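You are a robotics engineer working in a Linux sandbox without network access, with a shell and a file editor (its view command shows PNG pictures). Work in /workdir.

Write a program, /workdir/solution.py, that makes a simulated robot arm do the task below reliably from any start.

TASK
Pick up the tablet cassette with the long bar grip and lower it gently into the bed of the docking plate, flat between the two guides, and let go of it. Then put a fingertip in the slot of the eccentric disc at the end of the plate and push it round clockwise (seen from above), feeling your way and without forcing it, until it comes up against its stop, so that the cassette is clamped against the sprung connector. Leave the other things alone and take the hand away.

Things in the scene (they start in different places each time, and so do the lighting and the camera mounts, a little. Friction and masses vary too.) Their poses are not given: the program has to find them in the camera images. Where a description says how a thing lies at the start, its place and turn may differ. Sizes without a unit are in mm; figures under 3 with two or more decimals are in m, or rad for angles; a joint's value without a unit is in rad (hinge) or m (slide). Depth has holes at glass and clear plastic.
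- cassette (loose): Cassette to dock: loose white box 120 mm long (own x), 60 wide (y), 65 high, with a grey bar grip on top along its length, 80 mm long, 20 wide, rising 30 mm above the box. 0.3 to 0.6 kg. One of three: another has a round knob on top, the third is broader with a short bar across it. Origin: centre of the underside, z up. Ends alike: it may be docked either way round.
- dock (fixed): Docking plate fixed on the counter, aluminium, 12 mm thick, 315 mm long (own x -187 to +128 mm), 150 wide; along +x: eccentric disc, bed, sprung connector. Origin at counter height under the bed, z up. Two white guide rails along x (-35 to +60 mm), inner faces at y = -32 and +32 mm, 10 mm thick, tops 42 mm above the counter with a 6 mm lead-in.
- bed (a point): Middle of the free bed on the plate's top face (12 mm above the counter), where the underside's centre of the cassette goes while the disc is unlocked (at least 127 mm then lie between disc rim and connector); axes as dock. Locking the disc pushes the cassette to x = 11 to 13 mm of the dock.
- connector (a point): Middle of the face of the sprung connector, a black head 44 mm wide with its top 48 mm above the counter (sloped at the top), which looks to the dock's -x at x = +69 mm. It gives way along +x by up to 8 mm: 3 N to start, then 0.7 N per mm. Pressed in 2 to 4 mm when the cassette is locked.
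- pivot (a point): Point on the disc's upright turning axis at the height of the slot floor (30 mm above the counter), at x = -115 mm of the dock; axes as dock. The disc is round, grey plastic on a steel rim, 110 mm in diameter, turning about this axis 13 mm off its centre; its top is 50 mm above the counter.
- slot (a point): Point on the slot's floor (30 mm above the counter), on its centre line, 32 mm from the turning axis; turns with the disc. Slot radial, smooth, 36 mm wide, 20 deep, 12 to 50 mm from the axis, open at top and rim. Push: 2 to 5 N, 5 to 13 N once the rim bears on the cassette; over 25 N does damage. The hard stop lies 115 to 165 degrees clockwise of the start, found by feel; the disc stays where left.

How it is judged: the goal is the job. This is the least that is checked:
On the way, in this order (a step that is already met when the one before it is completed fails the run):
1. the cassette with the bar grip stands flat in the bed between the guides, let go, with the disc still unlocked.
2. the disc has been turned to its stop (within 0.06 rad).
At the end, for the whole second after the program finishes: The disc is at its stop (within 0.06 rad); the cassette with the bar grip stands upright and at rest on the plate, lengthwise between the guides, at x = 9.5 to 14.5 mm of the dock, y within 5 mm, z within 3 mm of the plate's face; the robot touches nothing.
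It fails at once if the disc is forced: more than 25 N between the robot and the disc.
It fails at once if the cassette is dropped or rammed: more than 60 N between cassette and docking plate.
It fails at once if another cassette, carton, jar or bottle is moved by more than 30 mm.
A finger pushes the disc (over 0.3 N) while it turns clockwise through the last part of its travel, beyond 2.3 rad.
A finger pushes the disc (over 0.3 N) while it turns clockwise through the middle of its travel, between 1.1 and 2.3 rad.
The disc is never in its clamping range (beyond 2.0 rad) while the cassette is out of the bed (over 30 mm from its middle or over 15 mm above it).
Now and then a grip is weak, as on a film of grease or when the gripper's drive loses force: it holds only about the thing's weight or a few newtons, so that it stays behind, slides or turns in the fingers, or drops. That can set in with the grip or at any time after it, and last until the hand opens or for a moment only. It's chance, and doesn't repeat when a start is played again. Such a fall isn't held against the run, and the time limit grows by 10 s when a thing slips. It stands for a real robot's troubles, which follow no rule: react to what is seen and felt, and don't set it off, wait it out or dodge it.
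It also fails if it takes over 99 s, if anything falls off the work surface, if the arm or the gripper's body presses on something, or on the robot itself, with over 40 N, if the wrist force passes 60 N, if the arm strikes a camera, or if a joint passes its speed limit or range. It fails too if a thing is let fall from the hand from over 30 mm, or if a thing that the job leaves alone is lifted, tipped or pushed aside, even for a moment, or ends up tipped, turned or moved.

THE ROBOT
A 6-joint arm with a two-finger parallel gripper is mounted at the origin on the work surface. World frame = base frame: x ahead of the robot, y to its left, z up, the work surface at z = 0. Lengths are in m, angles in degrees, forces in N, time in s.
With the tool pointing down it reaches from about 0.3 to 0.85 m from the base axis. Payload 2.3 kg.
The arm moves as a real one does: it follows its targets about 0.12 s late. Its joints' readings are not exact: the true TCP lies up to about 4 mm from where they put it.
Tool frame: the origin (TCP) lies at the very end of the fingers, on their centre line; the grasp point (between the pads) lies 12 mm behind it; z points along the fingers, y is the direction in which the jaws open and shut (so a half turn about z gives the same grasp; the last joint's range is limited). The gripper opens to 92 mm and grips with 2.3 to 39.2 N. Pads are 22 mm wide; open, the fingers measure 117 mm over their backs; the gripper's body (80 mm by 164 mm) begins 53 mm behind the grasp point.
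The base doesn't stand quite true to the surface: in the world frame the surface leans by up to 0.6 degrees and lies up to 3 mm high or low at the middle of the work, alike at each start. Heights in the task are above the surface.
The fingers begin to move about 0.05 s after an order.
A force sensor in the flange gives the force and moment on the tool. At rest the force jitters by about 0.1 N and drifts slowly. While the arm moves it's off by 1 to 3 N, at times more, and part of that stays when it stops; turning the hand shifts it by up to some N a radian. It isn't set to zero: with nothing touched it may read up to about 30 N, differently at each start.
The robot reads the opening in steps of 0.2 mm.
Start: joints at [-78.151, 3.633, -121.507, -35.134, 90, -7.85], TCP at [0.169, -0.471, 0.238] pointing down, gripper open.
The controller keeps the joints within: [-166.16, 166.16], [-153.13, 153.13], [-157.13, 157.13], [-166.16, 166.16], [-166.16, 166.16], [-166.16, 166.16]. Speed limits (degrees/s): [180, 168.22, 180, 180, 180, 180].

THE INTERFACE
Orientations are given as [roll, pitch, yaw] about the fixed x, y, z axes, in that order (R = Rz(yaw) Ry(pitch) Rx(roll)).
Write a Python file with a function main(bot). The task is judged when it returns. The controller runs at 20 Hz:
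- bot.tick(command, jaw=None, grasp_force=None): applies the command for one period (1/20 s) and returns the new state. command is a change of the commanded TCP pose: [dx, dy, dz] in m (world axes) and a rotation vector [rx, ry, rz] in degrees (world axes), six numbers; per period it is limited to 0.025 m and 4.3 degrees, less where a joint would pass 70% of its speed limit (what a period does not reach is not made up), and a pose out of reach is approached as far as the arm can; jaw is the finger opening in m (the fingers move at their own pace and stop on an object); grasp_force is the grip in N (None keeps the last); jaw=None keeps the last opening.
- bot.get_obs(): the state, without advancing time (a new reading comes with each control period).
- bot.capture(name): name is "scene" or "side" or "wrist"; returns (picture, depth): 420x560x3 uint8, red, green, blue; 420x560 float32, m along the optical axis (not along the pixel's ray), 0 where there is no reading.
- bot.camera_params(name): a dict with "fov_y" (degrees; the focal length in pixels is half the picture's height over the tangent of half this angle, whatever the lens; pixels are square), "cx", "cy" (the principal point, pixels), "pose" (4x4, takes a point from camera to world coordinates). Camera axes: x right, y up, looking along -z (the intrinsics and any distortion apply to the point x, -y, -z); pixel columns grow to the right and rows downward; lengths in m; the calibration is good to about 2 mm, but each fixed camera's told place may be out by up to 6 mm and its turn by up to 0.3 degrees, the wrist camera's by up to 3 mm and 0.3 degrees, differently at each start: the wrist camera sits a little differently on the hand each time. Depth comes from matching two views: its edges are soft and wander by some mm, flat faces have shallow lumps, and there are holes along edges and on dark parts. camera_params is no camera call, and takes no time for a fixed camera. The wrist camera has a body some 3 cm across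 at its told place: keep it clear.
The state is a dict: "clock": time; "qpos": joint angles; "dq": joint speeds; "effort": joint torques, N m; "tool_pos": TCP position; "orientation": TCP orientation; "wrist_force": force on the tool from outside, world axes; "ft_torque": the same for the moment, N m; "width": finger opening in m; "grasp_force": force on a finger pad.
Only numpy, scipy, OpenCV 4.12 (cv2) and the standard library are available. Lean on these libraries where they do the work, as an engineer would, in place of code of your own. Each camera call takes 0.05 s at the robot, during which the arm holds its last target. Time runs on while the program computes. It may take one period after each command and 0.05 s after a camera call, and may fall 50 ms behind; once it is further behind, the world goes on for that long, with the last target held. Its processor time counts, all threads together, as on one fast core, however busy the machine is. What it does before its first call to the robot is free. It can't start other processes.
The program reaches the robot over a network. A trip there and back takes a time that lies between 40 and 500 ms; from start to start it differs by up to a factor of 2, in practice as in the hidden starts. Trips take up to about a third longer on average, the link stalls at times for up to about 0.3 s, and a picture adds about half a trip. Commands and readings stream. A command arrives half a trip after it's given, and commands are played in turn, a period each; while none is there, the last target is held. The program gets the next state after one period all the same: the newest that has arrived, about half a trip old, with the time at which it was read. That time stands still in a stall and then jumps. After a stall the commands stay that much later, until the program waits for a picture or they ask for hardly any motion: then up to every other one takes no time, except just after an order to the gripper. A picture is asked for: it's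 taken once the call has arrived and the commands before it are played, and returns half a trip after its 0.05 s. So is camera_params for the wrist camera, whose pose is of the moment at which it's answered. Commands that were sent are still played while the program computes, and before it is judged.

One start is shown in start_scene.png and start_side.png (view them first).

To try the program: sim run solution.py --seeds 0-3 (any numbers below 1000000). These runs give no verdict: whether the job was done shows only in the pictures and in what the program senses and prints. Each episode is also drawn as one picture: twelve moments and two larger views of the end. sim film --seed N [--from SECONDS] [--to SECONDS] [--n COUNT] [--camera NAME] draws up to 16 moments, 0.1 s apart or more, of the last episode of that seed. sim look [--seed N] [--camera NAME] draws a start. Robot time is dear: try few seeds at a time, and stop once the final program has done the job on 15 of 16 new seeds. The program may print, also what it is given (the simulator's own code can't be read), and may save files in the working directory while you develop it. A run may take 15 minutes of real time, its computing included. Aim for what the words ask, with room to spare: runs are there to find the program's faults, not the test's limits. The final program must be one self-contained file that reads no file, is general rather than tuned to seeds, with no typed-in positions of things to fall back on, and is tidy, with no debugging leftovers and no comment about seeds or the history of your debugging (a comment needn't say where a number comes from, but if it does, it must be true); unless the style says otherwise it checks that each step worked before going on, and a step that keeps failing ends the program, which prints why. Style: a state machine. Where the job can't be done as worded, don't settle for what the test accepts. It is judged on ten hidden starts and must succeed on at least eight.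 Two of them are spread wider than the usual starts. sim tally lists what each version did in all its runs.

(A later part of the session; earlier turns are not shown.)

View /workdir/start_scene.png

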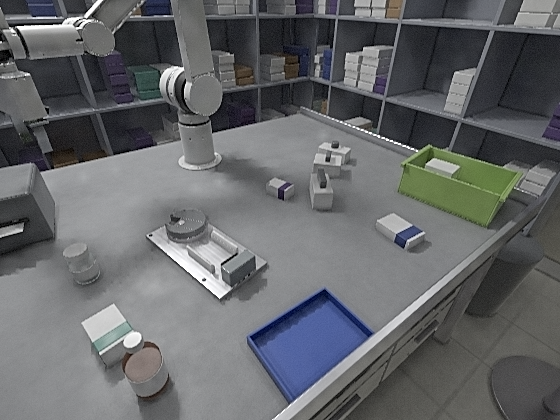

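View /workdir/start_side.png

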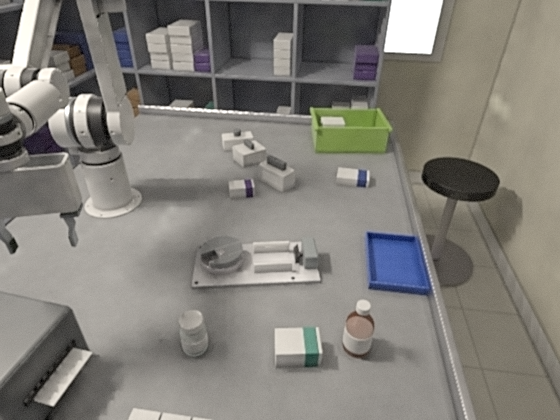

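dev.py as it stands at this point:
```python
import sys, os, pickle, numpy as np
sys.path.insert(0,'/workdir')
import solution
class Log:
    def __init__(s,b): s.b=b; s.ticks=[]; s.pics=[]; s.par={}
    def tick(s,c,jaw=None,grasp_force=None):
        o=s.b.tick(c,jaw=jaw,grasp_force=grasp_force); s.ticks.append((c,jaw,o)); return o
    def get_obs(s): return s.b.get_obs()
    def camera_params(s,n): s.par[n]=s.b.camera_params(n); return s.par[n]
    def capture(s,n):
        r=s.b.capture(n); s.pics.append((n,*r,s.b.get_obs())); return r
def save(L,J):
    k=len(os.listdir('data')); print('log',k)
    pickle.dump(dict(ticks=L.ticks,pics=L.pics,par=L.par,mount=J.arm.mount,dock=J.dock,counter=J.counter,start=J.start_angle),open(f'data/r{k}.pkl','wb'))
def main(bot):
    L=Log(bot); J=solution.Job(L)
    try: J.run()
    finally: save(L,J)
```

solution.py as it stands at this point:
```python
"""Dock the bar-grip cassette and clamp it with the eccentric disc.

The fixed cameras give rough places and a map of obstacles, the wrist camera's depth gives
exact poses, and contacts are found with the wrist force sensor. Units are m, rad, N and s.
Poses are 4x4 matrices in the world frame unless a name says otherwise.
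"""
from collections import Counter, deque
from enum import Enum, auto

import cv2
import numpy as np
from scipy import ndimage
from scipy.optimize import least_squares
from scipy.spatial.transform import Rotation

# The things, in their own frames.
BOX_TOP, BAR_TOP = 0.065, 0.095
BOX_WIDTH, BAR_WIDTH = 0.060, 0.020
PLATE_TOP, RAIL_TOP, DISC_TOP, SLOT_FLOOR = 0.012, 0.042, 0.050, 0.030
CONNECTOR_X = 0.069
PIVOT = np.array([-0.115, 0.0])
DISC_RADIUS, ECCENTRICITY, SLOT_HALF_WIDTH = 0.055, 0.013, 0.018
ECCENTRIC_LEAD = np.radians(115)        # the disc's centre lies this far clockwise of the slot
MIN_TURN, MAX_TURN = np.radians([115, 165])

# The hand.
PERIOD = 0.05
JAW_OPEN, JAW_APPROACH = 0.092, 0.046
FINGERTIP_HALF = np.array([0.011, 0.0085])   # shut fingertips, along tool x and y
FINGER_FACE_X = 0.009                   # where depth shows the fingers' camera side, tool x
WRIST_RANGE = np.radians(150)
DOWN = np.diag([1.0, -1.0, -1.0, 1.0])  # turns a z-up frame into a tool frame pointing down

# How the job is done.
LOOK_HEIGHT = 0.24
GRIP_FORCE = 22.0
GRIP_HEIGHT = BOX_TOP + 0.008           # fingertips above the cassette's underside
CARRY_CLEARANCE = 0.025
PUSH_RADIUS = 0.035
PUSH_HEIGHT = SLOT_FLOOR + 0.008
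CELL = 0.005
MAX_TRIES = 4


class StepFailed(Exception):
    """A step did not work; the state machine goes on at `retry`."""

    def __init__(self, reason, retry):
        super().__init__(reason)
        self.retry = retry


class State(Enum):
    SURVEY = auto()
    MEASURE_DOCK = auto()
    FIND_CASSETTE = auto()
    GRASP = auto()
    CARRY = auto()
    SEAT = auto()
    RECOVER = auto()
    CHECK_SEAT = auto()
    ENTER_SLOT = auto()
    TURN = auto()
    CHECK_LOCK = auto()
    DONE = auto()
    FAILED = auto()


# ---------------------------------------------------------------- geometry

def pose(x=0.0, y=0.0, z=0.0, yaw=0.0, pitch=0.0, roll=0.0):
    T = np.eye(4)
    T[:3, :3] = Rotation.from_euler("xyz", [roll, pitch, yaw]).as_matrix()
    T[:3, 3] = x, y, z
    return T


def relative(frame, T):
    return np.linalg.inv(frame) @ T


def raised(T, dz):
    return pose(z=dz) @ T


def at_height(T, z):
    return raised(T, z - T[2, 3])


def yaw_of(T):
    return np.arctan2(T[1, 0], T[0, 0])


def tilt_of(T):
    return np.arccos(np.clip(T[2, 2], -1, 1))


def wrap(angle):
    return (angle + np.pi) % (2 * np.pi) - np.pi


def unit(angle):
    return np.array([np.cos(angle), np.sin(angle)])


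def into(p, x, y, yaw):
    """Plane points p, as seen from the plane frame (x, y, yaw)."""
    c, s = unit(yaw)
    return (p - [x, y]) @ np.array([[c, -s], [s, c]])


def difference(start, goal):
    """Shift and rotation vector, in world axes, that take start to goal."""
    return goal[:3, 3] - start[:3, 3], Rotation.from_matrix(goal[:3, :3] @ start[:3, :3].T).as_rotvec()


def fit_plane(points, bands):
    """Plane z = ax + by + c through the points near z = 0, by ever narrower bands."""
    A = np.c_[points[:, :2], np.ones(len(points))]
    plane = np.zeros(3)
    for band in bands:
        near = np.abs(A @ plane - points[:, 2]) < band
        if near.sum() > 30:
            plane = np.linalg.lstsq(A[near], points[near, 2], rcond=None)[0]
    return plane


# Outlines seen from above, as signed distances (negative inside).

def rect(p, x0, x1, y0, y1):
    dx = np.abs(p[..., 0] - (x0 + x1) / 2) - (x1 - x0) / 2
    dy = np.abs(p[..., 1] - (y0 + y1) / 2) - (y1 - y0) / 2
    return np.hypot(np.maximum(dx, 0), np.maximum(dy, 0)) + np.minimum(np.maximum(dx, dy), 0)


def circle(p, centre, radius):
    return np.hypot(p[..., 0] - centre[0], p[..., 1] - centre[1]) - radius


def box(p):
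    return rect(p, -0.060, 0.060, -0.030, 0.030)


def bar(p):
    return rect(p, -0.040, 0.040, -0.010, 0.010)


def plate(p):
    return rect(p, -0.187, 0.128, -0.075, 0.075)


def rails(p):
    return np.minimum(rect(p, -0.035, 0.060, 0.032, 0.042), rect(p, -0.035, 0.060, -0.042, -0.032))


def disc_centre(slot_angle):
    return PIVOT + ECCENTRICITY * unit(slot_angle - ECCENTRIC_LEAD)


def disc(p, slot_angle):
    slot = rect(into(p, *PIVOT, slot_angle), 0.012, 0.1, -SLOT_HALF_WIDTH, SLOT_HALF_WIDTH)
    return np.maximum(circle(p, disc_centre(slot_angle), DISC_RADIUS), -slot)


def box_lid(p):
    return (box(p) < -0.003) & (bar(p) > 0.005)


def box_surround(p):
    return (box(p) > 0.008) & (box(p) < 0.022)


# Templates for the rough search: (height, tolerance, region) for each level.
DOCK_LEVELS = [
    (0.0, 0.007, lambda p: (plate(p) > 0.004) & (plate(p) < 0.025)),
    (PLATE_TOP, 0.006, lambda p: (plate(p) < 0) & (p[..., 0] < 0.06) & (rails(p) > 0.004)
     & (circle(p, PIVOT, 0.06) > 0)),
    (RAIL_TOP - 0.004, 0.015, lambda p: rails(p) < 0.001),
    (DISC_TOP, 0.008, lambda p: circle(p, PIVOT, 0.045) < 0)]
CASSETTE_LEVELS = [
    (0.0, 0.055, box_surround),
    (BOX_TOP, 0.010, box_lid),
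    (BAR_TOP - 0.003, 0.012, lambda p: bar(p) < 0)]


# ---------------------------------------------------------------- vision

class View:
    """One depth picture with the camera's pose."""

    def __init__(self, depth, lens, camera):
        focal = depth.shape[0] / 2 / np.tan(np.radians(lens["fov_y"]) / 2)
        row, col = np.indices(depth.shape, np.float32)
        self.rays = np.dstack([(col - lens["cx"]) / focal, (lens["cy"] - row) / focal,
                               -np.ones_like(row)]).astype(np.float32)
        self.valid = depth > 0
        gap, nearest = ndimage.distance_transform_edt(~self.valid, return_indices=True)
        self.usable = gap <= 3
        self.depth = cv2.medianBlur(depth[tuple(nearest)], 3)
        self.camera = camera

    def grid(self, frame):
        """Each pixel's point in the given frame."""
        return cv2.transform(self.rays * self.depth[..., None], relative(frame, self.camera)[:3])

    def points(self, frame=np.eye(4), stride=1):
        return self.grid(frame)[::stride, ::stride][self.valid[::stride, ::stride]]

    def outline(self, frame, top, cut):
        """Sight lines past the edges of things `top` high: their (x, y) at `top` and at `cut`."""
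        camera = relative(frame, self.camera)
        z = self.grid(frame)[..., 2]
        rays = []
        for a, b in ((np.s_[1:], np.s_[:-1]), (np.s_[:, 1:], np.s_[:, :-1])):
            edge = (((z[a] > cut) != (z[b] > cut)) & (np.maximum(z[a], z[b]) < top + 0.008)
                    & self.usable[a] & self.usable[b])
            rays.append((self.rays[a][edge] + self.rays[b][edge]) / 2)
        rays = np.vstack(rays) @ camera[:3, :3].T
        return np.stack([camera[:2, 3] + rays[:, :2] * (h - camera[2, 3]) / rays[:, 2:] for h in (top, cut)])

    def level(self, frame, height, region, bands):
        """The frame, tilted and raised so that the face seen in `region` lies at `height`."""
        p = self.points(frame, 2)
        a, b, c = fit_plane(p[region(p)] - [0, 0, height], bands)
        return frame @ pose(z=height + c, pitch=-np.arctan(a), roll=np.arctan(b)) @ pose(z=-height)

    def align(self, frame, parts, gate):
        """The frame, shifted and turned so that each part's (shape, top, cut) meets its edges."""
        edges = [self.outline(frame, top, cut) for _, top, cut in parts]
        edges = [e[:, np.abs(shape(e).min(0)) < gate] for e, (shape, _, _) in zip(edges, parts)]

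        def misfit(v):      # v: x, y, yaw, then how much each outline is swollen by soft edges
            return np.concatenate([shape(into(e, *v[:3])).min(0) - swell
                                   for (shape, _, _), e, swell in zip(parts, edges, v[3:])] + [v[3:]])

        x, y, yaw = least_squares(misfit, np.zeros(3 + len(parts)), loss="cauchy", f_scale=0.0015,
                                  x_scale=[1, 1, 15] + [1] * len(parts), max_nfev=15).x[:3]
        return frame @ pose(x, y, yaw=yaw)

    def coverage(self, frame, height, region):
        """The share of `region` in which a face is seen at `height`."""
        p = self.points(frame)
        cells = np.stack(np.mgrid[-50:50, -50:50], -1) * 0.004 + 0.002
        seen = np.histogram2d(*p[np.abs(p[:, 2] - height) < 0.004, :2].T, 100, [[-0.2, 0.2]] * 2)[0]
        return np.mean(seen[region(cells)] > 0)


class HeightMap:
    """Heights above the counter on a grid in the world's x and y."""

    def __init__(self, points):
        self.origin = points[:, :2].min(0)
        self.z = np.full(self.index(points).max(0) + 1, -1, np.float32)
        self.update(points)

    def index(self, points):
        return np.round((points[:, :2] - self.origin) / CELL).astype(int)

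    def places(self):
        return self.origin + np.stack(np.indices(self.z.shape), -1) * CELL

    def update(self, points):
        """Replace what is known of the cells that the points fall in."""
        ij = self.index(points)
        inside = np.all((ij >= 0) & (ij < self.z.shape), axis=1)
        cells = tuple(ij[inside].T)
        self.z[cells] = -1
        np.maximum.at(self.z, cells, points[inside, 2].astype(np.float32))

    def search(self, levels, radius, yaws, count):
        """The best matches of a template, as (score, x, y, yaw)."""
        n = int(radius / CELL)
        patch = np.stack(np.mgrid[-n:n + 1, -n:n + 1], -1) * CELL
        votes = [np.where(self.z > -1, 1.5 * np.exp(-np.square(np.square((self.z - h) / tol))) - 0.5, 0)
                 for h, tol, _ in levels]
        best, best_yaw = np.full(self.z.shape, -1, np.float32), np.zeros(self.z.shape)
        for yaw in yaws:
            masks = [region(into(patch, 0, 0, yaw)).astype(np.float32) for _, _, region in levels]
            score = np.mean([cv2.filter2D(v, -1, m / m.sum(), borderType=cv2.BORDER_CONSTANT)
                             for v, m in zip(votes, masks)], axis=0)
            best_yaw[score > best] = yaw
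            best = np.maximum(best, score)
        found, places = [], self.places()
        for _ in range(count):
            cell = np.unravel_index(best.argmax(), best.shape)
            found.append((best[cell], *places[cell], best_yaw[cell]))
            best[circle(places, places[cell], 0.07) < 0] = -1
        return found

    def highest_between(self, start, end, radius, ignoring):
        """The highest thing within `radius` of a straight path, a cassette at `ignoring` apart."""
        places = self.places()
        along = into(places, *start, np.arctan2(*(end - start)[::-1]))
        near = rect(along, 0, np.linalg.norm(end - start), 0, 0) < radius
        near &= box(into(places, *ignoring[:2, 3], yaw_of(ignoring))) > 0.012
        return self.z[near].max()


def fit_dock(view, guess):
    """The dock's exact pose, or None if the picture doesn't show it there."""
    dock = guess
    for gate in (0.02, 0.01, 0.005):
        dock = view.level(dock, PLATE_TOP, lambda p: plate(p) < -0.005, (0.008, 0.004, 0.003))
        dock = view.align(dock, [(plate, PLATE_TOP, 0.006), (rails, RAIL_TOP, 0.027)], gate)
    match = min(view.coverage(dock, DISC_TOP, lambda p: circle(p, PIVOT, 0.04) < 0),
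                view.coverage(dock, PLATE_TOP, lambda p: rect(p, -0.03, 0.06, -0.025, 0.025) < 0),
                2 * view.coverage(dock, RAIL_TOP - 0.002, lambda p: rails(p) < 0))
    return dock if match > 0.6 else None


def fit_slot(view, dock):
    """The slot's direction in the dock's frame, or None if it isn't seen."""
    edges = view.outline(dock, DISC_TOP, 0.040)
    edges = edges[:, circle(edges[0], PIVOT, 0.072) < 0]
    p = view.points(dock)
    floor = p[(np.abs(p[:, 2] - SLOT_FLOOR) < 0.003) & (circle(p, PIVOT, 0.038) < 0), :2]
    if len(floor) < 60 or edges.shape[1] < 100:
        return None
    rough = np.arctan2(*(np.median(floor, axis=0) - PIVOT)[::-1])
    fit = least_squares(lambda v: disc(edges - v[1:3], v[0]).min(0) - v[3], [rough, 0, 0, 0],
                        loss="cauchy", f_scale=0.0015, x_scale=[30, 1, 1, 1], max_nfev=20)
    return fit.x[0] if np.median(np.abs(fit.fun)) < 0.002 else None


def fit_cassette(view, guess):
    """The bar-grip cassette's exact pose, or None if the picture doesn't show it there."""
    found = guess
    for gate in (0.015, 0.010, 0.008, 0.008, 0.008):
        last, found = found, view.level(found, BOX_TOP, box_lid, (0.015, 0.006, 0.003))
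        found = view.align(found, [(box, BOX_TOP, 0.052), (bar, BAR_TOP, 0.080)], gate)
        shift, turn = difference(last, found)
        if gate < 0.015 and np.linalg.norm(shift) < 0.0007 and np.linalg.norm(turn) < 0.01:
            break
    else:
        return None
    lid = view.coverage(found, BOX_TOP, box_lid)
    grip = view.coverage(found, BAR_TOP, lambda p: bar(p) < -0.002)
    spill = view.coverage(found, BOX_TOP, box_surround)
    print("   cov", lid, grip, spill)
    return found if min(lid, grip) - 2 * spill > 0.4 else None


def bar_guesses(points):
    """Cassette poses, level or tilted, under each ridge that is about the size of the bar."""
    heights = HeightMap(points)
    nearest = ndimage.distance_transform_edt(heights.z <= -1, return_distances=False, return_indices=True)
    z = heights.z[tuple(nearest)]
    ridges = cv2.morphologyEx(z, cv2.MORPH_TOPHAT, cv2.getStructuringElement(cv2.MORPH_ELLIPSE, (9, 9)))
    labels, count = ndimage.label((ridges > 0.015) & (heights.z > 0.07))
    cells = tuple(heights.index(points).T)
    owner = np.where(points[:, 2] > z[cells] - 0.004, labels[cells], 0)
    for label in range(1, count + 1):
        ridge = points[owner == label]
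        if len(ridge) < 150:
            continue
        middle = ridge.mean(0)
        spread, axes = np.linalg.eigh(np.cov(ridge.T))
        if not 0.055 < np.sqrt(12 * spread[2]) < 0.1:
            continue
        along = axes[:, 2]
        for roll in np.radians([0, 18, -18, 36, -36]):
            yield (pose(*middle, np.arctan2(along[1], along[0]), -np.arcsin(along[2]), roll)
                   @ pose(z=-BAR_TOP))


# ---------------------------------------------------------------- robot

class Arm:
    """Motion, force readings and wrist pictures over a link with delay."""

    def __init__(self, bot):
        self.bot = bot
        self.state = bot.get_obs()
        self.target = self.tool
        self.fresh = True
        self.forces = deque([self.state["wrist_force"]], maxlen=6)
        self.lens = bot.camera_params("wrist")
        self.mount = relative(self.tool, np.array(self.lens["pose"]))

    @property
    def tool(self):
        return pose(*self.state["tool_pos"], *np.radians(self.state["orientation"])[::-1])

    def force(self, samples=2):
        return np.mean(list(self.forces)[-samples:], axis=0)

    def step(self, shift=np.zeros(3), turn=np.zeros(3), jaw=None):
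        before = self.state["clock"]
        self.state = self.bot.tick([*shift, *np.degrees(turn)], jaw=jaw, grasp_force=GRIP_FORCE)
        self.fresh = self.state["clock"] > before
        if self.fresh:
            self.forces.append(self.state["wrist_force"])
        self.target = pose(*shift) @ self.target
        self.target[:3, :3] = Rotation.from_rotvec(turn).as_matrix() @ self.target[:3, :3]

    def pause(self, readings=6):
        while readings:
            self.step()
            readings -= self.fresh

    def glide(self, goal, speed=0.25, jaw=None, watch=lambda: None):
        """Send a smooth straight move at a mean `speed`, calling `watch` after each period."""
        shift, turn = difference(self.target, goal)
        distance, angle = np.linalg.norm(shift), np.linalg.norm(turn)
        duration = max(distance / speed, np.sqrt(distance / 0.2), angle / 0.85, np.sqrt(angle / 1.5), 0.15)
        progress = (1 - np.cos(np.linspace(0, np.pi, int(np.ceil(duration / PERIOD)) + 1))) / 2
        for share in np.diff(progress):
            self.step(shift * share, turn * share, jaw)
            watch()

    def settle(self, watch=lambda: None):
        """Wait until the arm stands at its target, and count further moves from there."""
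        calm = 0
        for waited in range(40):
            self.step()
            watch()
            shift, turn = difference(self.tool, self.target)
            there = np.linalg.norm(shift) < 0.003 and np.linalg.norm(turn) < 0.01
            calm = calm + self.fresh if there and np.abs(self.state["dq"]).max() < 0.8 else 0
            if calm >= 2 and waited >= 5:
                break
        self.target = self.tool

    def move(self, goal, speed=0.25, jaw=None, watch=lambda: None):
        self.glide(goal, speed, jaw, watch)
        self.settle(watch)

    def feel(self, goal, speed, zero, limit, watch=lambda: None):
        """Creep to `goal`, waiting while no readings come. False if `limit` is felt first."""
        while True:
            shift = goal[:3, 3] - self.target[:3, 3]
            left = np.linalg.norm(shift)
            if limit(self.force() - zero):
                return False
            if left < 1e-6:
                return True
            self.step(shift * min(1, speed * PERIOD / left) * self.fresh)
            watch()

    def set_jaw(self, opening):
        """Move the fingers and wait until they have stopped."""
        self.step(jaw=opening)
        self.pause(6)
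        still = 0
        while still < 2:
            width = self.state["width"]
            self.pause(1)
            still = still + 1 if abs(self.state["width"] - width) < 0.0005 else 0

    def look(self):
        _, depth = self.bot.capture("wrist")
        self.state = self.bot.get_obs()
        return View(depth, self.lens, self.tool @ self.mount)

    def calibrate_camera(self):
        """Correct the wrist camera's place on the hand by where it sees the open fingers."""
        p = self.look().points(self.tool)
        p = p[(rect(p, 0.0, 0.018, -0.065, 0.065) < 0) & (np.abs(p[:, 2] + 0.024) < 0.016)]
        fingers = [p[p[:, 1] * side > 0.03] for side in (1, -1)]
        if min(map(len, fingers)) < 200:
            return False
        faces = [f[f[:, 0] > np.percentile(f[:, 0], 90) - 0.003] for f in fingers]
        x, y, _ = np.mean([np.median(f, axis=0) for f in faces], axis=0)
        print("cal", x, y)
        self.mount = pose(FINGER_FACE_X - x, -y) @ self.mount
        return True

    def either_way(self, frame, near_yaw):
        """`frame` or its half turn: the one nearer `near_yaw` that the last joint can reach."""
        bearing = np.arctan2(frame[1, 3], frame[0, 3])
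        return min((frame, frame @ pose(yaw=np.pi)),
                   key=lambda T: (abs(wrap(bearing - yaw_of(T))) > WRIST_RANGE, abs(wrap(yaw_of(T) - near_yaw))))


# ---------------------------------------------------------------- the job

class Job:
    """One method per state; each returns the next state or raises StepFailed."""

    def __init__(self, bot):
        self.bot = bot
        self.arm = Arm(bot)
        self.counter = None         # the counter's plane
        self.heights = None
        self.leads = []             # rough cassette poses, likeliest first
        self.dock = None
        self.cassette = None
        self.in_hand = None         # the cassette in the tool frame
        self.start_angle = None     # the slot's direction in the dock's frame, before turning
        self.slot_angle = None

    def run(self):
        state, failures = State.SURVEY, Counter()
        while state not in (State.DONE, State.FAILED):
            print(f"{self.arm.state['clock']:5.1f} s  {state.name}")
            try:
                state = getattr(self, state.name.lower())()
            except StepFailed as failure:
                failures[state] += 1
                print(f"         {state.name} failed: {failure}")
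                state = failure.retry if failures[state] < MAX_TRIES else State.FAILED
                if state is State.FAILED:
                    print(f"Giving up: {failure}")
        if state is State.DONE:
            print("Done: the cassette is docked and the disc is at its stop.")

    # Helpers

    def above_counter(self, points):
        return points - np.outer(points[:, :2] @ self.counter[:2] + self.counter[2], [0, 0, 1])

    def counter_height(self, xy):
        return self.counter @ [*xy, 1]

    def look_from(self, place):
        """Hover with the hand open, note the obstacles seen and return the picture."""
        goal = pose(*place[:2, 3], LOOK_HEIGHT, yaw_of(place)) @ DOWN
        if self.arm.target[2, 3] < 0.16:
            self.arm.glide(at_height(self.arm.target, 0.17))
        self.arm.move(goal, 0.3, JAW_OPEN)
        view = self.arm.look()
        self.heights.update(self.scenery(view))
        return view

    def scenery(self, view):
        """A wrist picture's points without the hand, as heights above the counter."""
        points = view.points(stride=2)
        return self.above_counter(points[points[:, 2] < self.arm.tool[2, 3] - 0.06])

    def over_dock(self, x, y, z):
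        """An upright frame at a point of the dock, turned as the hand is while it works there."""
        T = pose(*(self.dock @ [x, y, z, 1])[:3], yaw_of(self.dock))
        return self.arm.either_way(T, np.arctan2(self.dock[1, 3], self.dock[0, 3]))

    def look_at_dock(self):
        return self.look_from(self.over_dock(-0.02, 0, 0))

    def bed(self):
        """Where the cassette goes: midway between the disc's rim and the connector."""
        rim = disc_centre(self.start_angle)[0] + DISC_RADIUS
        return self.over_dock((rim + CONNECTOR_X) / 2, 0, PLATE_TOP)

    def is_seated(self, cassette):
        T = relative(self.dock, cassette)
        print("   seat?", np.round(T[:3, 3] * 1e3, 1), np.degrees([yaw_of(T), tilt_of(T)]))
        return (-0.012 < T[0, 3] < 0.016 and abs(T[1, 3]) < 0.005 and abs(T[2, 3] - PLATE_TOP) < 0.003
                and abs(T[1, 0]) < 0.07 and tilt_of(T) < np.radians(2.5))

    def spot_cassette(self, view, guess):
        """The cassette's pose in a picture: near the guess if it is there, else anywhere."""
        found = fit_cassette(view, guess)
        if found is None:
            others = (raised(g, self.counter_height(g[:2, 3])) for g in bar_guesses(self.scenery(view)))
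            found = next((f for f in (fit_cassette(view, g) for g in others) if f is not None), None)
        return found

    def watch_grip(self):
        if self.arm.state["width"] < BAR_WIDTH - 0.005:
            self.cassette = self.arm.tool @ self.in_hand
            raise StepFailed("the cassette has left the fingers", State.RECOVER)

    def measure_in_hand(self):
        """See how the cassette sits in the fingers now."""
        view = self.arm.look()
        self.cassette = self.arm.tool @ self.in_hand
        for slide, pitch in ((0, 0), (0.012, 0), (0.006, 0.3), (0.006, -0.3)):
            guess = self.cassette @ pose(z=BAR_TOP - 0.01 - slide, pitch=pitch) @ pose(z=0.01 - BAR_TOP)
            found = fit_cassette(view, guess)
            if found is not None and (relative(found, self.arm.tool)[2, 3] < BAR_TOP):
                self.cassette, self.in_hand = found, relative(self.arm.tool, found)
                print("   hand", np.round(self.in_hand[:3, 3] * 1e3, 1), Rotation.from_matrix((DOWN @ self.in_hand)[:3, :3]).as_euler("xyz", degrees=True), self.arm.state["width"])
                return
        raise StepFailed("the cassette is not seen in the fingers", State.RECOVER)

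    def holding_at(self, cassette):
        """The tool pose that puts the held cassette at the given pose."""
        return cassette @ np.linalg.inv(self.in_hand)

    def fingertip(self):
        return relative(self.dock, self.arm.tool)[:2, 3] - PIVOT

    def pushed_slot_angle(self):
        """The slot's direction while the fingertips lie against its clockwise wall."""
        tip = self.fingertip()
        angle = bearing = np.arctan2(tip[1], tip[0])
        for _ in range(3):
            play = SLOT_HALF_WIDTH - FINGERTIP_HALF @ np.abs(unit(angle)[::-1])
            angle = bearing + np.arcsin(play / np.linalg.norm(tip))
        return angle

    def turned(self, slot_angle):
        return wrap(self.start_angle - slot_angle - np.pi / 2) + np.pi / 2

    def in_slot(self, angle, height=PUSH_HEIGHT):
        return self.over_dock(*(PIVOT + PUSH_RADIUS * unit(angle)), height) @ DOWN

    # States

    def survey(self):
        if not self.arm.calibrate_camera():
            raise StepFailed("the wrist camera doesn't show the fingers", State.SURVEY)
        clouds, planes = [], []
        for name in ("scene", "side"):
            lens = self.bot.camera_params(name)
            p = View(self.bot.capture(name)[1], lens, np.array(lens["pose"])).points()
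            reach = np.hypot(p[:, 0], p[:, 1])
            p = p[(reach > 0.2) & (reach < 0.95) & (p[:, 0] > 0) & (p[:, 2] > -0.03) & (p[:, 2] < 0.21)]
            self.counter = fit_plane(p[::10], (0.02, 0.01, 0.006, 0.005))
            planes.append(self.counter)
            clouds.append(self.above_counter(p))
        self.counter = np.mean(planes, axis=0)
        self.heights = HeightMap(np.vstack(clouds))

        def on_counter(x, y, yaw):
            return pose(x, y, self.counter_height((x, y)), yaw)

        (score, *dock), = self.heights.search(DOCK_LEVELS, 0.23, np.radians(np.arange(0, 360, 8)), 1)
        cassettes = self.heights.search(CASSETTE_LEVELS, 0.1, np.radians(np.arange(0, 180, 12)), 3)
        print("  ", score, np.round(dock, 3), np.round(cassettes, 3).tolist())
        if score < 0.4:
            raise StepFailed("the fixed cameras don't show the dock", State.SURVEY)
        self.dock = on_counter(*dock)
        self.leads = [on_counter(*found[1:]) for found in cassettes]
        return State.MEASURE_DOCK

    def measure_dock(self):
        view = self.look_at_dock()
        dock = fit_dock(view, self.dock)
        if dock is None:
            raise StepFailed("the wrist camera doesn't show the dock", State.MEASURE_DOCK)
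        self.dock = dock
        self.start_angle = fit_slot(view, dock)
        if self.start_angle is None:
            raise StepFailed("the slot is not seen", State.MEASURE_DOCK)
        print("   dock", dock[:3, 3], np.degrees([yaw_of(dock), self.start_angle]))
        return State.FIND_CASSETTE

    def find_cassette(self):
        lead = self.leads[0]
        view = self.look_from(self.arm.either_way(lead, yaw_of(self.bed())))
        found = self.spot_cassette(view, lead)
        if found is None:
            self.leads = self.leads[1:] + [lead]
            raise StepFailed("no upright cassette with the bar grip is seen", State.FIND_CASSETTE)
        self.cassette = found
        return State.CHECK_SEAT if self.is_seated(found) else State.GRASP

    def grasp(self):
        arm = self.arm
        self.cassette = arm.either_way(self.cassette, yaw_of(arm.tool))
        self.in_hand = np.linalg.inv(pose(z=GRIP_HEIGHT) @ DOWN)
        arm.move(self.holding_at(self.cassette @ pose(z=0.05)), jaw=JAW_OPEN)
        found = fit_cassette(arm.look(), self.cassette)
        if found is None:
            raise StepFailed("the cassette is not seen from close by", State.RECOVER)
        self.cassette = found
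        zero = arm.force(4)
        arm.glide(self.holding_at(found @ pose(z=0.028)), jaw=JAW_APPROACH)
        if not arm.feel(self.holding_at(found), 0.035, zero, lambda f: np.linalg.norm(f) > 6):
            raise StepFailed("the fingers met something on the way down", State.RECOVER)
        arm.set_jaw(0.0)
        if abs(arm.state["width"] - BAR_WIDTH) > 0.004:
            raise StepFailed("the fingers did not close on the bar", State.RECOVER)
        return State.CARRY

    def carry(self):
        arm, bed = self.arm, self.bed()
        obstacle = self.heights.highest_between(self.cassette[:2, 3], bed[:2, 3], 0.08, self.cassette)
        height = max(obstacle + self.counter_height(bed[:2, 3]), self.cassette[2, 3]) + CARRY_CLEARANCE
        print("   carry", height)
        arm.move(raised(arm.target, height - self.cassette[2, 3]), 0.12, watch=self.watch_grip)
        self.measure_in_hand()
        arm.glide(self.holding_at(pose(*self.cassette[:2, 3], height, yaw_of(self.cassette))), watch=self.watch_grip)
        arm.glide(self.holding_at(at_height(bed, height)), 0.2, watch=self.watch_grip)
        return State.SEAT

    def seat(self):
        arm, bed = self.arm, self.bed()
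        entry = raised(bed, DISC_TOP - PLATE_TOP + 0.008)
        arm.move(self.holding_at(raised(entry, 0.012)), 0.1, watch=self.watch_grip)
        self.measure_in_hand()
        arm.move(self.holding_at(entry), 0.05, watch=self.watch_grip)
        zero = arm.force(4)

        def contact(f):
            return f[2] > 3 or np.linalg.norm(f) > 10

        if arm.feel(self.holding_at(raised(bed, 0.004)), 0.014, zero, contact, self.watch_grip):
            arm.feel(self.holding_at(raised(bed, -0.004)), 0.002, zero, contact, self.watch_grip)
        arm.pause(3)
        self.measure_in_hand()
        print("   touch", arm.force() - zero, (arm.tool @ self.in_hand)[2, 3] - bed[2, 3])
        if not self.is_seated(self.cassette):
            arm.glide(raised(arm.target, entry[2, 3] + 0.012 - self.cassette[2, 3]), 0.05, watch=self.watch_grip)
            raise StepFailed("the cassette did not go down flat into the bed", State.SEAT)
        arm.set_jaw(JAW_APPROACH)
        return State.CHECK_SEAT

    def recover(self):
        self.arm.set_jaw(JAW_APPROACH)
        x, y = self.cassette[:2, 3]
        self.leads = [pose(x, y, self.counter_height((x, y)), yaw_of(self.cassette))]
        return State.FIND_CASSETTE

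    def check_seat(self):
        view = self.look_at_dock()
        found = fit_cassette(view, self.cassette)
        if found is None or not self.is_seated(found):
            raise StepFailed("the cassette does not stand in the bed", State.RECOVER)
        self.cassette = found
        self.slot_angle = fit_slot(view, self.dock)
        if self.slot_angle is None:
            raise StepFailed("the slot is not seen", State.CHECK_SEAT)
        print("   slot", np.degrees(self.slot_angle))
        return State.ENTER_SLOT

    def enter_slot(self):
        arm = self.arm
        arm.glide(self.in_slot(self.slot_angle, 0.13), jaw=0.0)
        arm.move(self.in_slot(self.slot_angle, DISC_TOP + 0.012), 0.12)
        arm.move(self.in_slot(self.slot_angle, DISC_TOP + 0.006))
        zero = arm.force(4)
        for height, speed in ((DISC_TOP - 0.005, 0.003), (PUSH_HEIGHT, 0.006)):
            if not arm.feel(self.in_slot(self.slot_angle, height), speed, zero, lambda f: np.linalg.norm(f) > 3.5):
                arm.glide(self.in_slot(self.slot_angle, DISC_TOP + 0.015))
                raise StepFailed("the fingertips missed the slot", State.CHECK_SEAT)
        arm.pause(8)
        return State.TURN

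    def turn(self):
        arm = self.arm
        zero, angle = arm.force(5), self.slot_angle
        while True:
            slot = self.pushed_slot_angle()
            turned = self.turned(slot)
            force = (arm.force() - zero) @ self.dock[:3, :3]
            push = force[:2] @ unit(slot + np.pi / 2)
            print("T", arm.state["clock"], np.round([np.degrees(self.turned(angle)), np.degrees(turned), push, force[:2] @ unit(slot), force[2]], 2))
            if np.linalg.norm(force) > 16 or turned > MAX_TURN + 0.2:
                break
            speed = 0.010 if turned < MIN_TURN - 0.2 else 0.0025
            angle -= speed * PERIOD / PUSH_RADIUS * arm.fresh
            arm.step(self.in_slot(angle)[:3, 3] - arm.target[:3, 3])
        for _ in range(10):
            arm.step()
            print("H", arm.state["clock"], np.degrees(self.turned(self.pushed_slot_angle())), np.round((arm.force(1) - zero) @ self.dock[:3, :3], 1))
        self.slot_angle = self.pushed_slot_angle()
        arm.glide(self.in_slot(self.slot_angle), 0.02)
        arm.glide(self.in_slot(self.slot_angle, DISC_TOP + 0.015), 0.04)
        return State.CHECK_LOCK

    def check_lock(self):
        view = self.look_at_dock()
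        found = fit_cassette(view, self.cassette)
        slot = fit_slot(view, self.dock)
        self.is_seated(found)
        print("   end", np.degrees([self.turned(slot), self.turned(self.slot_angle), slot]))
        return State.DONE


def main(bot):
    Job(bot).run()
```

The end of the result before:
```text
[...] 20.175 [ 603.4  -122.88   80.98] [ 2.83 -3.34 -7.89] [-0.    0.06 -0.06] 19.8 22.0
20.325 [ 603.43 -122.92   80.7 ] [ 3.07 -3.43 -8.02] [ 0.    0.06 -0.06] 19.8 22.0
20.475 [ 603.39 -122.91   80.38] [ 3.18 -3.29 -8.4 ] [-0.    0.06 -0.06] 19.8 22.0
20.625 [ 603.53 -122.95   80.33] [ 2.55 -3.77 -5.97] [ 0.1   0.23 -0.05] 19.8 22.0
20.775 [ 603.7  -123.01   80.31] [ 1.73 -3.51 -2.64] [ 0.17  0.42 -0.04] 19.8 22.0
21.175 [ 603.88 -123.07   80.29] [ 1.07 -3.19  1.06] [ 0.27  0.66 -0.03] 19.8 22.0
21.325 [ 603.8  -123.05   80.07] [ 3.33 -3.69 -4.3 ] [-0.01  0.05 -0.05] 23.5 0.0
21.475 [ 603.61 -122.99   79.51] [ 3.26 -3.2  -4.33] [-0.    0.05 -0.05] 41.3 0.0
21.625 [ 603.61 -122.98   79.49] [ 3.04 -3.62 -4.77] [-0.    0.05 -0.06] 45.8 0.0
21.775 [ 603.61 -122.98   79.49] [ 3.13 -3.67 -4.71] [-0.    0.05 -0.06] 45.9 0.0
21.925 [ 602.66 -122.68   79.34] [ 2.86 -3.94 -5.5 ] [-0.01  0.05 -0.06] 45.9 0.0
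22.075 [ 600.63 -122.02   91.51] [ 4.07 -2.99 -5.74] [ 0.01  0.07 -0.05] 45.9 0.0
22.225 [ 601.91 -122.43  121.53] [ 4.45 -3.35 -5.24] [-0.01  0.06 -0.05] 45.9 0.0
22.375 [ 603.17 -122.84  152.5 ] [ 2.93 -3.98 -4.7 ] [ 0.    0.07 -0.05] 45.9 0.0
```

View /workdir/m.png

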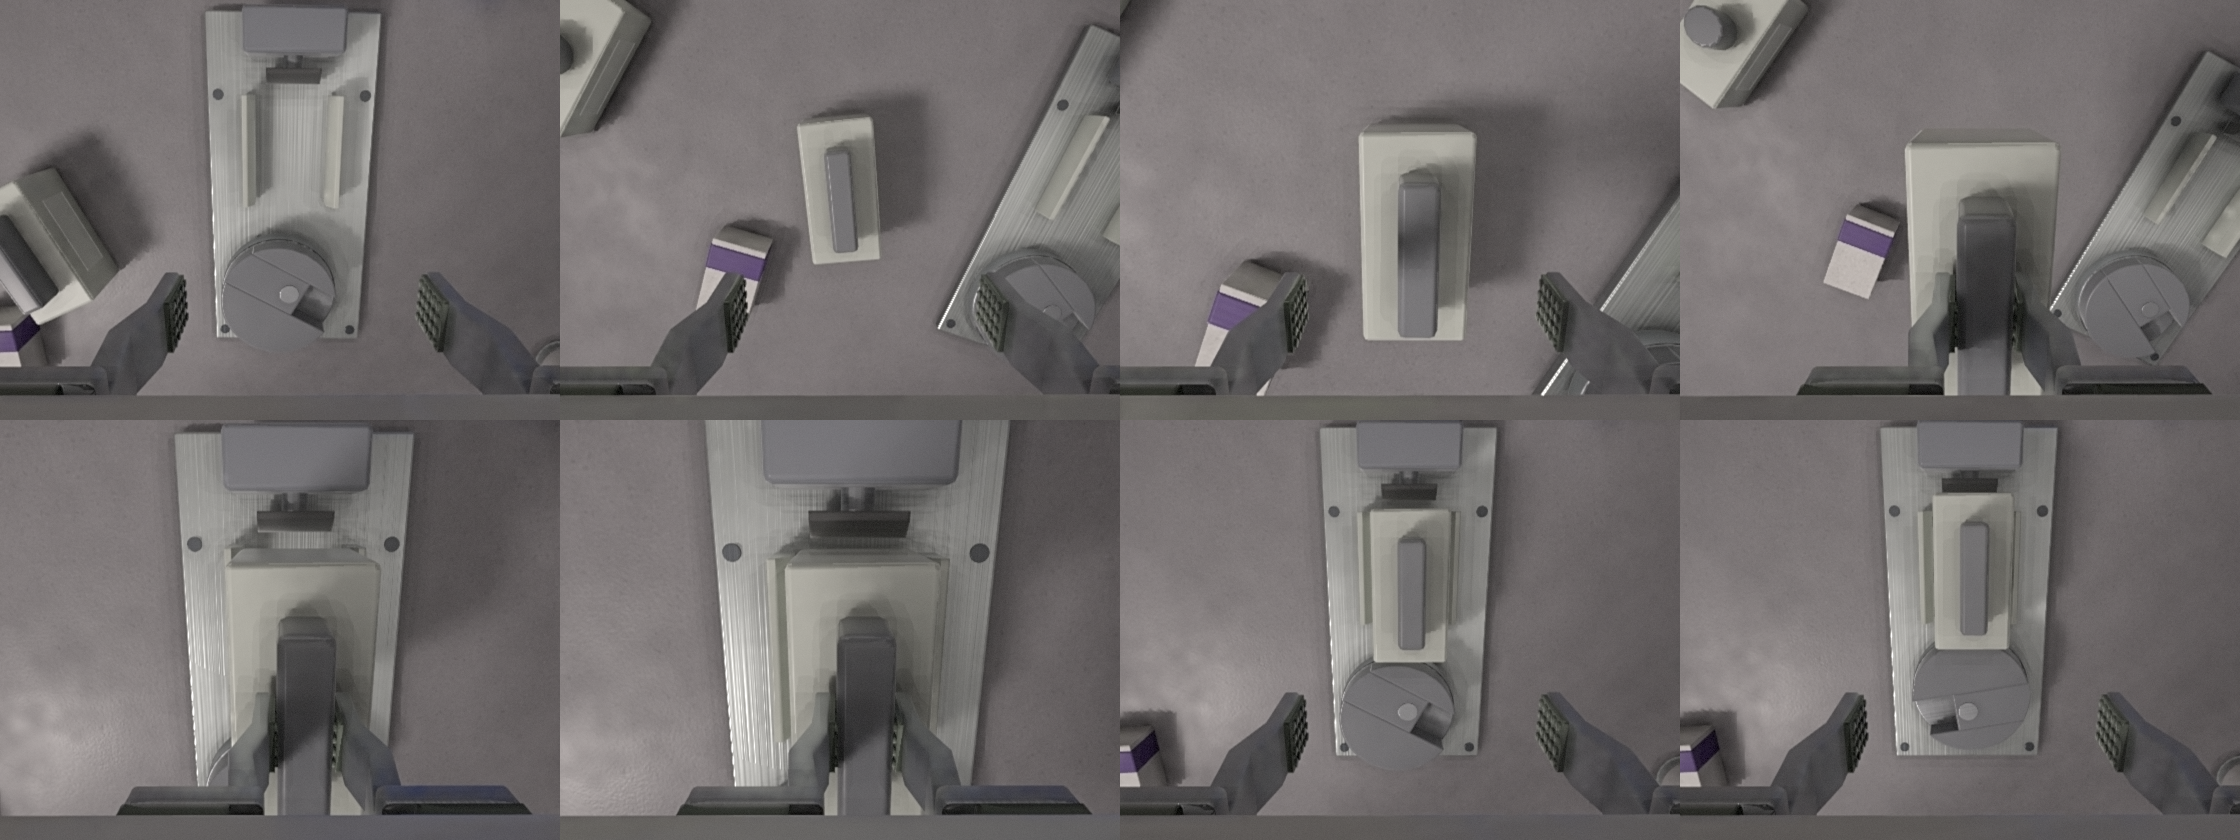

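```bash
cd /workdir; python3 - <<'E'
s=open('solution.py').read()
def rep(a,b,new):
    global s
    i=s.index(a); j=s.index(b,i); s=s[:i]+new+s[j:]
def sub(a,b):
    global s
    assert s.count(a)==1,a; s=s.replace(a,b)
rep("        duration = max(distance / speed","        for share in",'''        duration = max(distance / speed, 0.3 + np.sqrt(distance / 0.3), angle / 0.7, 0.3 + np.sqrt(angle / 2))
        t = np.linspace(0, 1, int(np.ceil(duration / PERIOD)) + 1)
        progress = t ** 3 * (10 - 15 * t + 6 * t ** 2)
''')
sub("if calm >= 2 and waited >= 5:","if calm >= 3 and waited >= 5:")
sub("        self.state = self.bot.get_obs()\n        return View","        self.state = self.bot.get_obs()\n        self.target = self.tool\n        return View")
sub('''    def look(self):
''','''    def look(self):
        """A wrist picture, taken at rest."""
''')
rep("        points = view.points(stride=2)","    def over_dock",'''        grid = view.grid(np.eye(4))
        hand = ndimage.maximum_filter(grid[..., 2] > self.arm.tool[2, 3] - 0.03, 21)
        return self.above_counter(grid[::2, ::2][(view.valid & ~hand)[::2, ::2]])

''')
rep("    def carry(self):","    def seat(self):",'''    def lift(self):
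        arm, gripped = self.arm, self.in_hand
        arm.move(raised(arm.target, 0.02), watch=self.watch_grip)
        self.measure_in_hand()
        shift, turn = difference(gripped, self.in_hand)
        if shift[2] > 0.006 or np.linalg.norm(turn) > np.radians(6):
            raise StepFailed("the cassette slips in the fingers", State.RECOVER)
        return State.CARRY

    def carry(self):
        arm, bed = self.arm, self.bed()
        start = self.cassette[:2, 3]
        obstacle = max(self.heights.highest_between(start, bed[:2, 3], 0.08, self.cassette), DISC_TOP)
        height = max(obstacle + self.counter_height(bed[:2, 3]) + CARRY_CLEARANCE, self.cassette[2, 3])
        print("   carry", height)
        arm.glide(self.holding_at(at_height(self.cassette, height)), watch=self.watch_grip)
        arm.glide(self.holding_at(at_height(bed, height)), 0.18, watch=self.watch_grip)
        return State.SEAT

''')
sub("        return State.CARRY\n\n    def lift","        return State.LIFT\n\n    def lift")
sub("    CARRY = auto()","    LIFT = auto()\n    CARRY = auto()")
sub("        arm.set_jaw(0.0)\n","        arm.settle()\n        arm.set_jaw(0.0)\n")
rep("    def recover(self):","        x, y = self.cassette",'''    def recover(self):
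        """Set the cassette down if it is still held, let go, and look for it afresh."""
        arm = self.arm
        arm.settle()
        if arm.state["grasp_force"] > 0 and self.holding():
            floor = raised(arm.target, self.counter_height(self.cassette[:2, 3]) - self.cassette[2, 3] - 0.005)
            arm.feel(floor, 0.008, arm.force(4), lambda f: f[2] > 2.5 or not self.holding())
        arm.set_jaw(JAW_APPROACH)
''')
rep("    def watch_grip(self):","            self.cassette = self.arm.tool @",'''    def holding(self):
        return self.arm.state["width"] > BAR_WIDTH - 0.005

    def watch_grip(self):
        if not self.holding():
''')
rep("    def turn(self):","def main(bot)",'''    def turn(self):
        """Lead the fingertips round the pivot until the force mounts and the disc stays put."""
        arm = self.arm
        zero, angle, recent = arm.force(5), self.slot_angle, []
        while True:
            slot = self.pushed_slot_angle()
            turned = self.turned(slot)
            force = (arm.force() - zero) @ self.dock[:3, :3]
            push, load = force[:2] @ unit(slot + np.pi / 2), np.linalg.norm(force)
            recent = [r for r in recent if turned - r[0] < STANDSTILL] + [(turned, push)]
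            near_stop = turned > MIN_TURN - np.radians(8)
            stopped = near_stop and push > max(STOP_PUSH, min(p for _, p in recent) + STOP_RISE)
            print("T", arm.state["clock"], *np.round([np.degrees(self.turned(angle)), np.degrees(turned), push, force[:2] @ unit(slot), force[2]], 2))
            if stopped or load > FORCE_CAP or self.turned(angle) > MAX_TURN + np.radians(30):
                break
            speed = 0.0025 if turned > MIN_TURN - np.radians(13) else 0.010
            speed = min(speed, np.interp(load, [8, 12, 16], [0.010, 0.003, 0.001]))
            angle -= speed * PERIOD / PUSH_RADIUS * arm.fresh
            arm.step(self.in_slot(angle)[:3, 3] - arm.target[:3, 3])
        print("   stop", stopped, np.degrees(turned), push, load, min(p for _, p in recent))
        self.slot_angle = slot
        arm.glide(self.in_slot(slot), 0.02)
        arm.glide(self.in_slot(slot, DISC_TOP + 0.015), 0.04)
        if not near_stop:
            raise StepFailed("the disc jams short of its stop", State.CHECK_SEAT)
        if not stopped and load <= FORCE_CAP:
            raise StepFailed("no stop was felt", State.CHECK_SEAT)
        return State.CHECK_LOCK

    def check_lock(self):
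        view = self.look_at_dock()
        found, slot = fit_cassette(view, self.cassette), fit_slot(view, self.dock)
        if found is None or slot is None:
            raise StepFailed("the cassette or the slot is not seen", State.CHECK_LOCK)
        turned, x = self.turned(slot), relative(self.dock, found)[0, 3]
        print("   end", np.degrees([turned, self.turned(self.slot_angle), slot]))
        if not (self.is_seated(found) and x > 0.0095 and turned > MIN_TURN - np.radians(5)
                and abs(wrap(slot - self.slot_angle)) < np.radians(10)):
            raise StepFailed("the cassette is not clamped", State.CHECK_SEAT)
        return State.DONE


''')
sub("CELL = 0.005\n","""STOP_PUSH, STOP_RISE = 10.0, 6.0        # at the stop the push passes the one and rises by the other
STANDSTILL = np.radians(0.7)            # while the disc turns by less than this
FORCE_CAP = 18.5
CELL = 0.005
""")
open('solution.py','w').write(s)
E
sim run dev.py --seeds 2-7 > o.txt; grep -v '^ *T \|cov' o.txt
```

```text
seed 2: ran (63.3 s, 1.35 s of it while the program computed)
  peaks (forces smoothed over 0.04 s; joint_speed as a share of its limit): {'wrist_N': 15.51, 'joint_speed': 0.56}
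  printed:
      0.0 s  SURVEY
    cal 0.007749931 0.0013403762
       0.75101703 [ 0.605 -0.225  6.004] [[0.722, 0.615, 0.345, 1.885], [0.328, 0.51, -0.425, 0.0], [0.291, 0.435, -0.66, 0.0]]
      0.2 s  MEASURE_DOCK
       dock [ 0.5990635  -0.22812358 -0.00538592] [ -14.39925092 -119.1593374 ]
      5.0 s  FIND_CASSETTE
       seat? [-131.2  557.5   -0.7] [123.55740132   0.55447581]
      9.2 s  GRASP
     13.1 s  LIFT
       hand [-0.4 -0.  71.2] [ 0.07750876  0.33160221 -0.09184709] 0.019844
     14.2 s  CARRY
       carry 0.09894346154094263
     18.3 s  SEAT
       hand [-0.2 -0.1 71.2] [ 0.08594692  0.24633851 -0.19739537] 0.019844
       hand [-0.7 -0.  71.2] [0.20823279 0.34626437 0.08090202] 0.019844
       touch [-1.45037116 -0.07402739  5.72545791] 0.0016580150946611675
       seat? [ 1.1 -0.1 13.7] [0.28735728 0.33789218]
     26.2 s  CHECK_SEAT
       seat? [ 1.6 -0.1 12.4] [0.1357458  0.06433377]
       slot -120.66068166257052
     28.4 s  ENTER_SLOT
     36.4 s  TURN
       stop True 163.01937808638795 11.511297589747043 12.449678963574092 5.4775973631821095
     59.3 s  CHECK_LOCK
       end [159.04155126 163.01937809  81.79911133]
       seat? [11.  -2.1 12.4] [0.03510489 0.16460577]
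    Done: the cassette is docked and the disc is at its stop.
    log 4
seed 3: ran (52.67 s, 1.38 s of it while the program computed)
  peaks (forces smoothed over 0.04 s; joint_speed as a share of its limit): {'wrist_N': 14.29, 'joint_speed': 0.33}
  printed:
      0.0 s  SURVEY
    cal 0.010426356 0.0010562353
       0.75411844 [ 0.56  -0.171  0.   ] [[0.707, 0.55, 0.239, 1.466], [0.345, 0.43, -0.436, 0.0], [0.236, 0.64, 0.649, 0.0]]
      0.2 s  MEASURE_DOCK
       dock [ 0.55732287 -0.17226458 -0.0031325 ] [   2.61924258 -141.45240172]
      3.5 s  FIND_CASSETTE
       seat? [  7.9 408.3  -2.4] [80.0899827   0.43604901]
      6.2 s  GRASP
     10.2 s  LIFT
       hand [-0.4  0.3 71.3] [-0.10339239  0.24333042 -0.12454379] 0.019844
     11.3 s  CARRY
       carry 0.0731039078160349
     14.4 s  SEAT
       hand [-0.1  0.1 71.3] [-0.09261481  0.23551227 -0.21251745] 0.019844
       hand [-0.9  0.1 71.3] [ 3.77770699e-04  4.07696371e-01 -1.56517315e-01] 0.019844
       touch [-1.00675271  0.39375979  5.56056656] 0.001174092854335538
       seat? [ 3.  -0.5 13.2] [0.05296193 0.47225503]
     22.3 s  CHECK_SEAT
       seat? [ 3.7  0.4 12. ] [0.34484683 0.16391842]
       slot -142.57873517455778
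     24.5 s  ENTER_SLOT
     32.3 s  TURN
       stop True 136.16185005273144 11.686888836424108 12.224118607655459 5.334809876531826
     48.8 s  CHECK_LOCK
       end [131.40346798 136.16185005  87.1441303 ]
       seat? [11.7 -1.1 12.2] [0.84608024 0.06368493]
    Done: the cassette is docked and the disc is at its stop.
    log 3
seed 4: ran (66.68 s, 1.48 s of it while the program computed)
  peaks (forces smoothed over 0.04 s; joint_speed as a share of its limit): {'wrist_N': 16.32, 'joint_speed': 0.33}
  printed:
      0.0 s  SURVEY
    cal 0.011111798 0.001185311
       0.78908765 [ 0.6   -0.205  6.004] [[0.654, 0.605, 0.235, 1.047], [0.373, 0.43, -0.665, 0.0], [0.341, 0.5, -0.66, 0.0]]
      0.2 s  MEASURE_DOCK
       dock [ 0.60105691 -0.20773799 -0.00534355] [ -14.53743649 -132.81656237]
      5.1 s  FIND_CASSETTE
       seat? [-105.5  428.4   -2.1] [77.60345587  0.24171591]
      7.6 s  GRASP
     11.6 s  LIFT
       hand [-0.9  0.4 85.6] [-0.28268868  0.67842328  0.32998527] 0.019844
             LIFT failed: the cassette slips in the fingers
     12.8 s  RECOVER
     14.4 s  FIND_CASSETTE
       seat? [-105.6  428.5   -2.2] [77.83747786  0.22609645]
     16.6 s  GRASP
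     20.5 s  LIFT
       hand [-1.   0.2 71.6] [-0.26978569  0.28795094  0.10848988] 0.019844
     21.7 s  CARRY
       carry 0.07423702048949754
     25.0 s  SEAT
       hand [-0.9  0.3 71.6] [-0.31450272  0.31575454 -0.00923273] 0.019844
       hand [-1.7  0.1 71.5] [-0.08458909  0.70855508  0.06152234] 0.019844
       touch [-1.22491437 -0.46824839  5.69411393] 0.0005209396137560336
       seat? [ 2.3 -0.  12.5] [0.06738371 0.48835148]
     33.4 s  CHECK_SEAT
       seat? [ 2.6  0.4 11.8] [0.20317828 0.10440115]
       slot -132.5120270985142
     35.7 s  ENTER_SLOT
     43.9 s  TURN
       stop True 144.1068227618036 12.729509431994778 13.772807429891339 6.330965064429144
     62.7 s  CHECK_LOCK
       end [138.39658798 144.10682276  88.78684964]
       seat? [11.5 -1.4 11.8] [1.06783078 0.12030455]
    Done: the cassette is docked and the disc is at its stop.
    log 6
seed 5: ran (64.24 s, 1.32 s of it while the program computed)
  peaks (forces smoothed over 0.04 s; joint_speed as a share of its limit): {'wrist_N': 14.41, 'joint_speed': 0.44}
  printed:
      0.0 s  SURVEY
    cal 0.012613278 0.0018078983
       0.7584371 [ 0.56  -0.204  6.144] [[0.632, 0.375, 0.266, 2.723], [0.358, 0.44, -0.414, 0.0], [0.214, 0.745, 0.476, 0.209]]
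      0.2 s  MEASURE_DOCK
       dock [ 0.56294395 -0.20451877 -0.00389907] [  -7.73767322 -116.96701879]
      5.1 s  FIND_CASSETTE
       seat? [-247.9  441.4   -1.9] [166.57791705   0.20358589]
      9.1 s  GRASP
     13.2 s  LIFT
       hand [ 0.   0.1 71.6] [-0.18088794  0.2121503  -0.42880744] 0.019844
     14.4 s  CARRY
       carry 0.07449136190811595
     18.0 s  SEAT
       hand [-0.   0.1 71.6] [-0.11623295  0.2299929  -0.1481937 ] 0.019844
       hand [-0.4 -0.2 71.6] [ 0.05659199  0.41175691 -0.42401916] 0.019844
       touch [-1.75885593 -0.04312786  6.30945738] 4.5115775619710904e-05
       seat? [ 1.3  0.3 12. ] [-0.27803776  0.36211328]
     26.7 s  CHECK_SEAT
       seat? [ 1.8 -0.1 11.7] [-0.14672559  0.269068  ]
       slot -116.00464839212555
     28.9 s  ENTER_SLOT
     36.7 s  TURN
       stop True 166.32312957066688 11.265907947219853 11.849595093038477 4.927038551907184
     60.3 s  CHECK_LOCK
       end [161.61108546 166.32312957  81.42189575]
       seat? [10.9 -2.  11.9] [0.47148423 0.16880518]
    Done: the cassette is docked and the disc is at its stop.
    log 5
seed 6: ran (69.01 s, 1.44 s of it while the program computed)
  peaks (forces smoothed over 0.04 s; joint_speed as a share of its limit): {'wrist_N': 13.75, 'joint_speed': 0.33}
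  printed:
      0.0 s  SURVEY
    cal 0.010746177 0.0019085482
       0.75211966 [ 0.6   -0.169  6.144] [[0.622, 0.54, 0.376, 0.0], [0.423, 0.435, -0.659, 0.0], [0.319, 0.475, -0.479, 2.094]]
      0.2 s  MEASURE_DOCK
       dock [ 5.98264342e-01 -1.72031001e-01  2.37970948e-04] [  -4.33889769 -118.4019557 ]
      5.2 s  FIND_CASSETTE
       seat? [-103.2  539.4   -3. ] [5.40711576 0.24362291]
      9.4 s  GRASP
     13.4 s  LIFT
             LIFT failed: the cassette has left the fingers
     14.1 s  RECOVER
     15.1 s  FIND_CASSETTE
       seat? [-103.   539.4   -3.1] [5.37209348 0.38512001]
     17.4 s  GRASP
     21.4 s  LIFT
       hand [-0.4  0.1 72.1] [-0.04724823  0.11311828  0.07910091] 0.019844
     22.5 s  CARRY
       carry 0.10616549573031325
     26.5 s  SEAT
       hand [-0.5 -0.  72.1] [-0.04139739  0.1604221  -0.08019446] 0.019844
       hand [-0.8 -0.3 72.1] [0.22808824 0.31318794 0.22379962] 0.019844
       touch [-1.26064554 -0.36676845  6.19144591] -0.00012852677341639897
       seat? [ 1.2 -0.1 11.9] [0.299399   0.32336716]
     35.3 s  CHECK_SEAT
       seat? [ 1.2  0.2 11.8] [0.22933263 0.28322583]
       slot -119.72264470987457
     37.6 s  ENTER_SLOT
     45.5 s  TURN
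       stop True 148.58561324135067 10.437176663152195 10.906396459227633 4.019629509262299
     65.0 s  CHECK_LOCK
       end [145.10721955 148.58561324  96.49082475]
       seat? [11.7 -1.8 11.7] [0.6409302 0.1820985]
    Done: the cassette is docked and the disc is at its stop.
    log 8
seed 7: ran (57.94 s, 1.31 s of it while the program computed)
  peaks (forces smoothed over 0.04 s; joint_speed as a share of its limit): {'wrist_N': 17.18, 'joint_speed': 0.63}
  printed:
      0.0 s  SURVEY
    cal 0.010684559 0.000120121986
       0.7623547 [ 0.57  -0.155  6.144] [[0.752, 0.405, 0.145, 2.094], [0.391, 0.45, -0.66, 0.0], [0.353, 0.41, -0.435, 0.0]]
      0.3 s  MEASURE_DOCK
       dock [ 0.57237398 -0.15953134  0.00071239] [ -9.370204   -94.92739591]
      5.4 s  FIND_CASSETTE
       seat? [-212.4  271.2   -2.1] [133.3702155    0.23951357]
      7.5 s  GRASP
     11.9 s  LIFT
       hand [-0.3 -0.1 72.5] [ 0.01835548  0.18728951 -0.0902089 ] 0.019844
     13.3 s  CARRY
       carry 0.07869392076919028
     16.1 s  SEAT
       hand [-0.1 -0.1 72.6] [0.03374981 0.18076879 0.08217478] 0.019844
       hand [-0.6 -0.2 72.5] [ 0.07064241  0.48408161 -0.16823978] 0.019844
       touch [-1.27932593  0.36741166  5.93621401] -0.0013966211110763484
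       seat? [-0.6 -0.  10.6] [-0.25319325  0.37888356]
     25.7 s  CHECK_SEAT
       seat? [-0.4  0.4 11.3] [0.01212279 0.13247147]
       slot -94.14247617459516
     28.0 s  ENTER_SLOT
     35.9 s  TURN
       stop True 145.49848169905246 13.309836318403988 14.322245319282521 6.823600412244218
     53.9 s  CHECK_LOCK
       end [140.26086238 145.4984817  124.81174172]
       seat? [12.3 -2.2 11.2] [0.02842011 0.27146424]
    Done: the cassette is docked and the disc is at its stop.
    log 7
seed 2 drawn, picture: /workdir/pics/film_9_2.png
seed 3 drawn, picture: /workdir/pics/film_9_3.png
seed 4 drawn, picture: /workdir/pics/film_9_4.png
seed 5 drawn, picture: /workdir/pics/film_9_5.png
seed 6 drawn, picture: /workdir/pics/film_9_6.png
seed 7 drawn, picture: /workdir/pics/film_9_7.png
6 run
```

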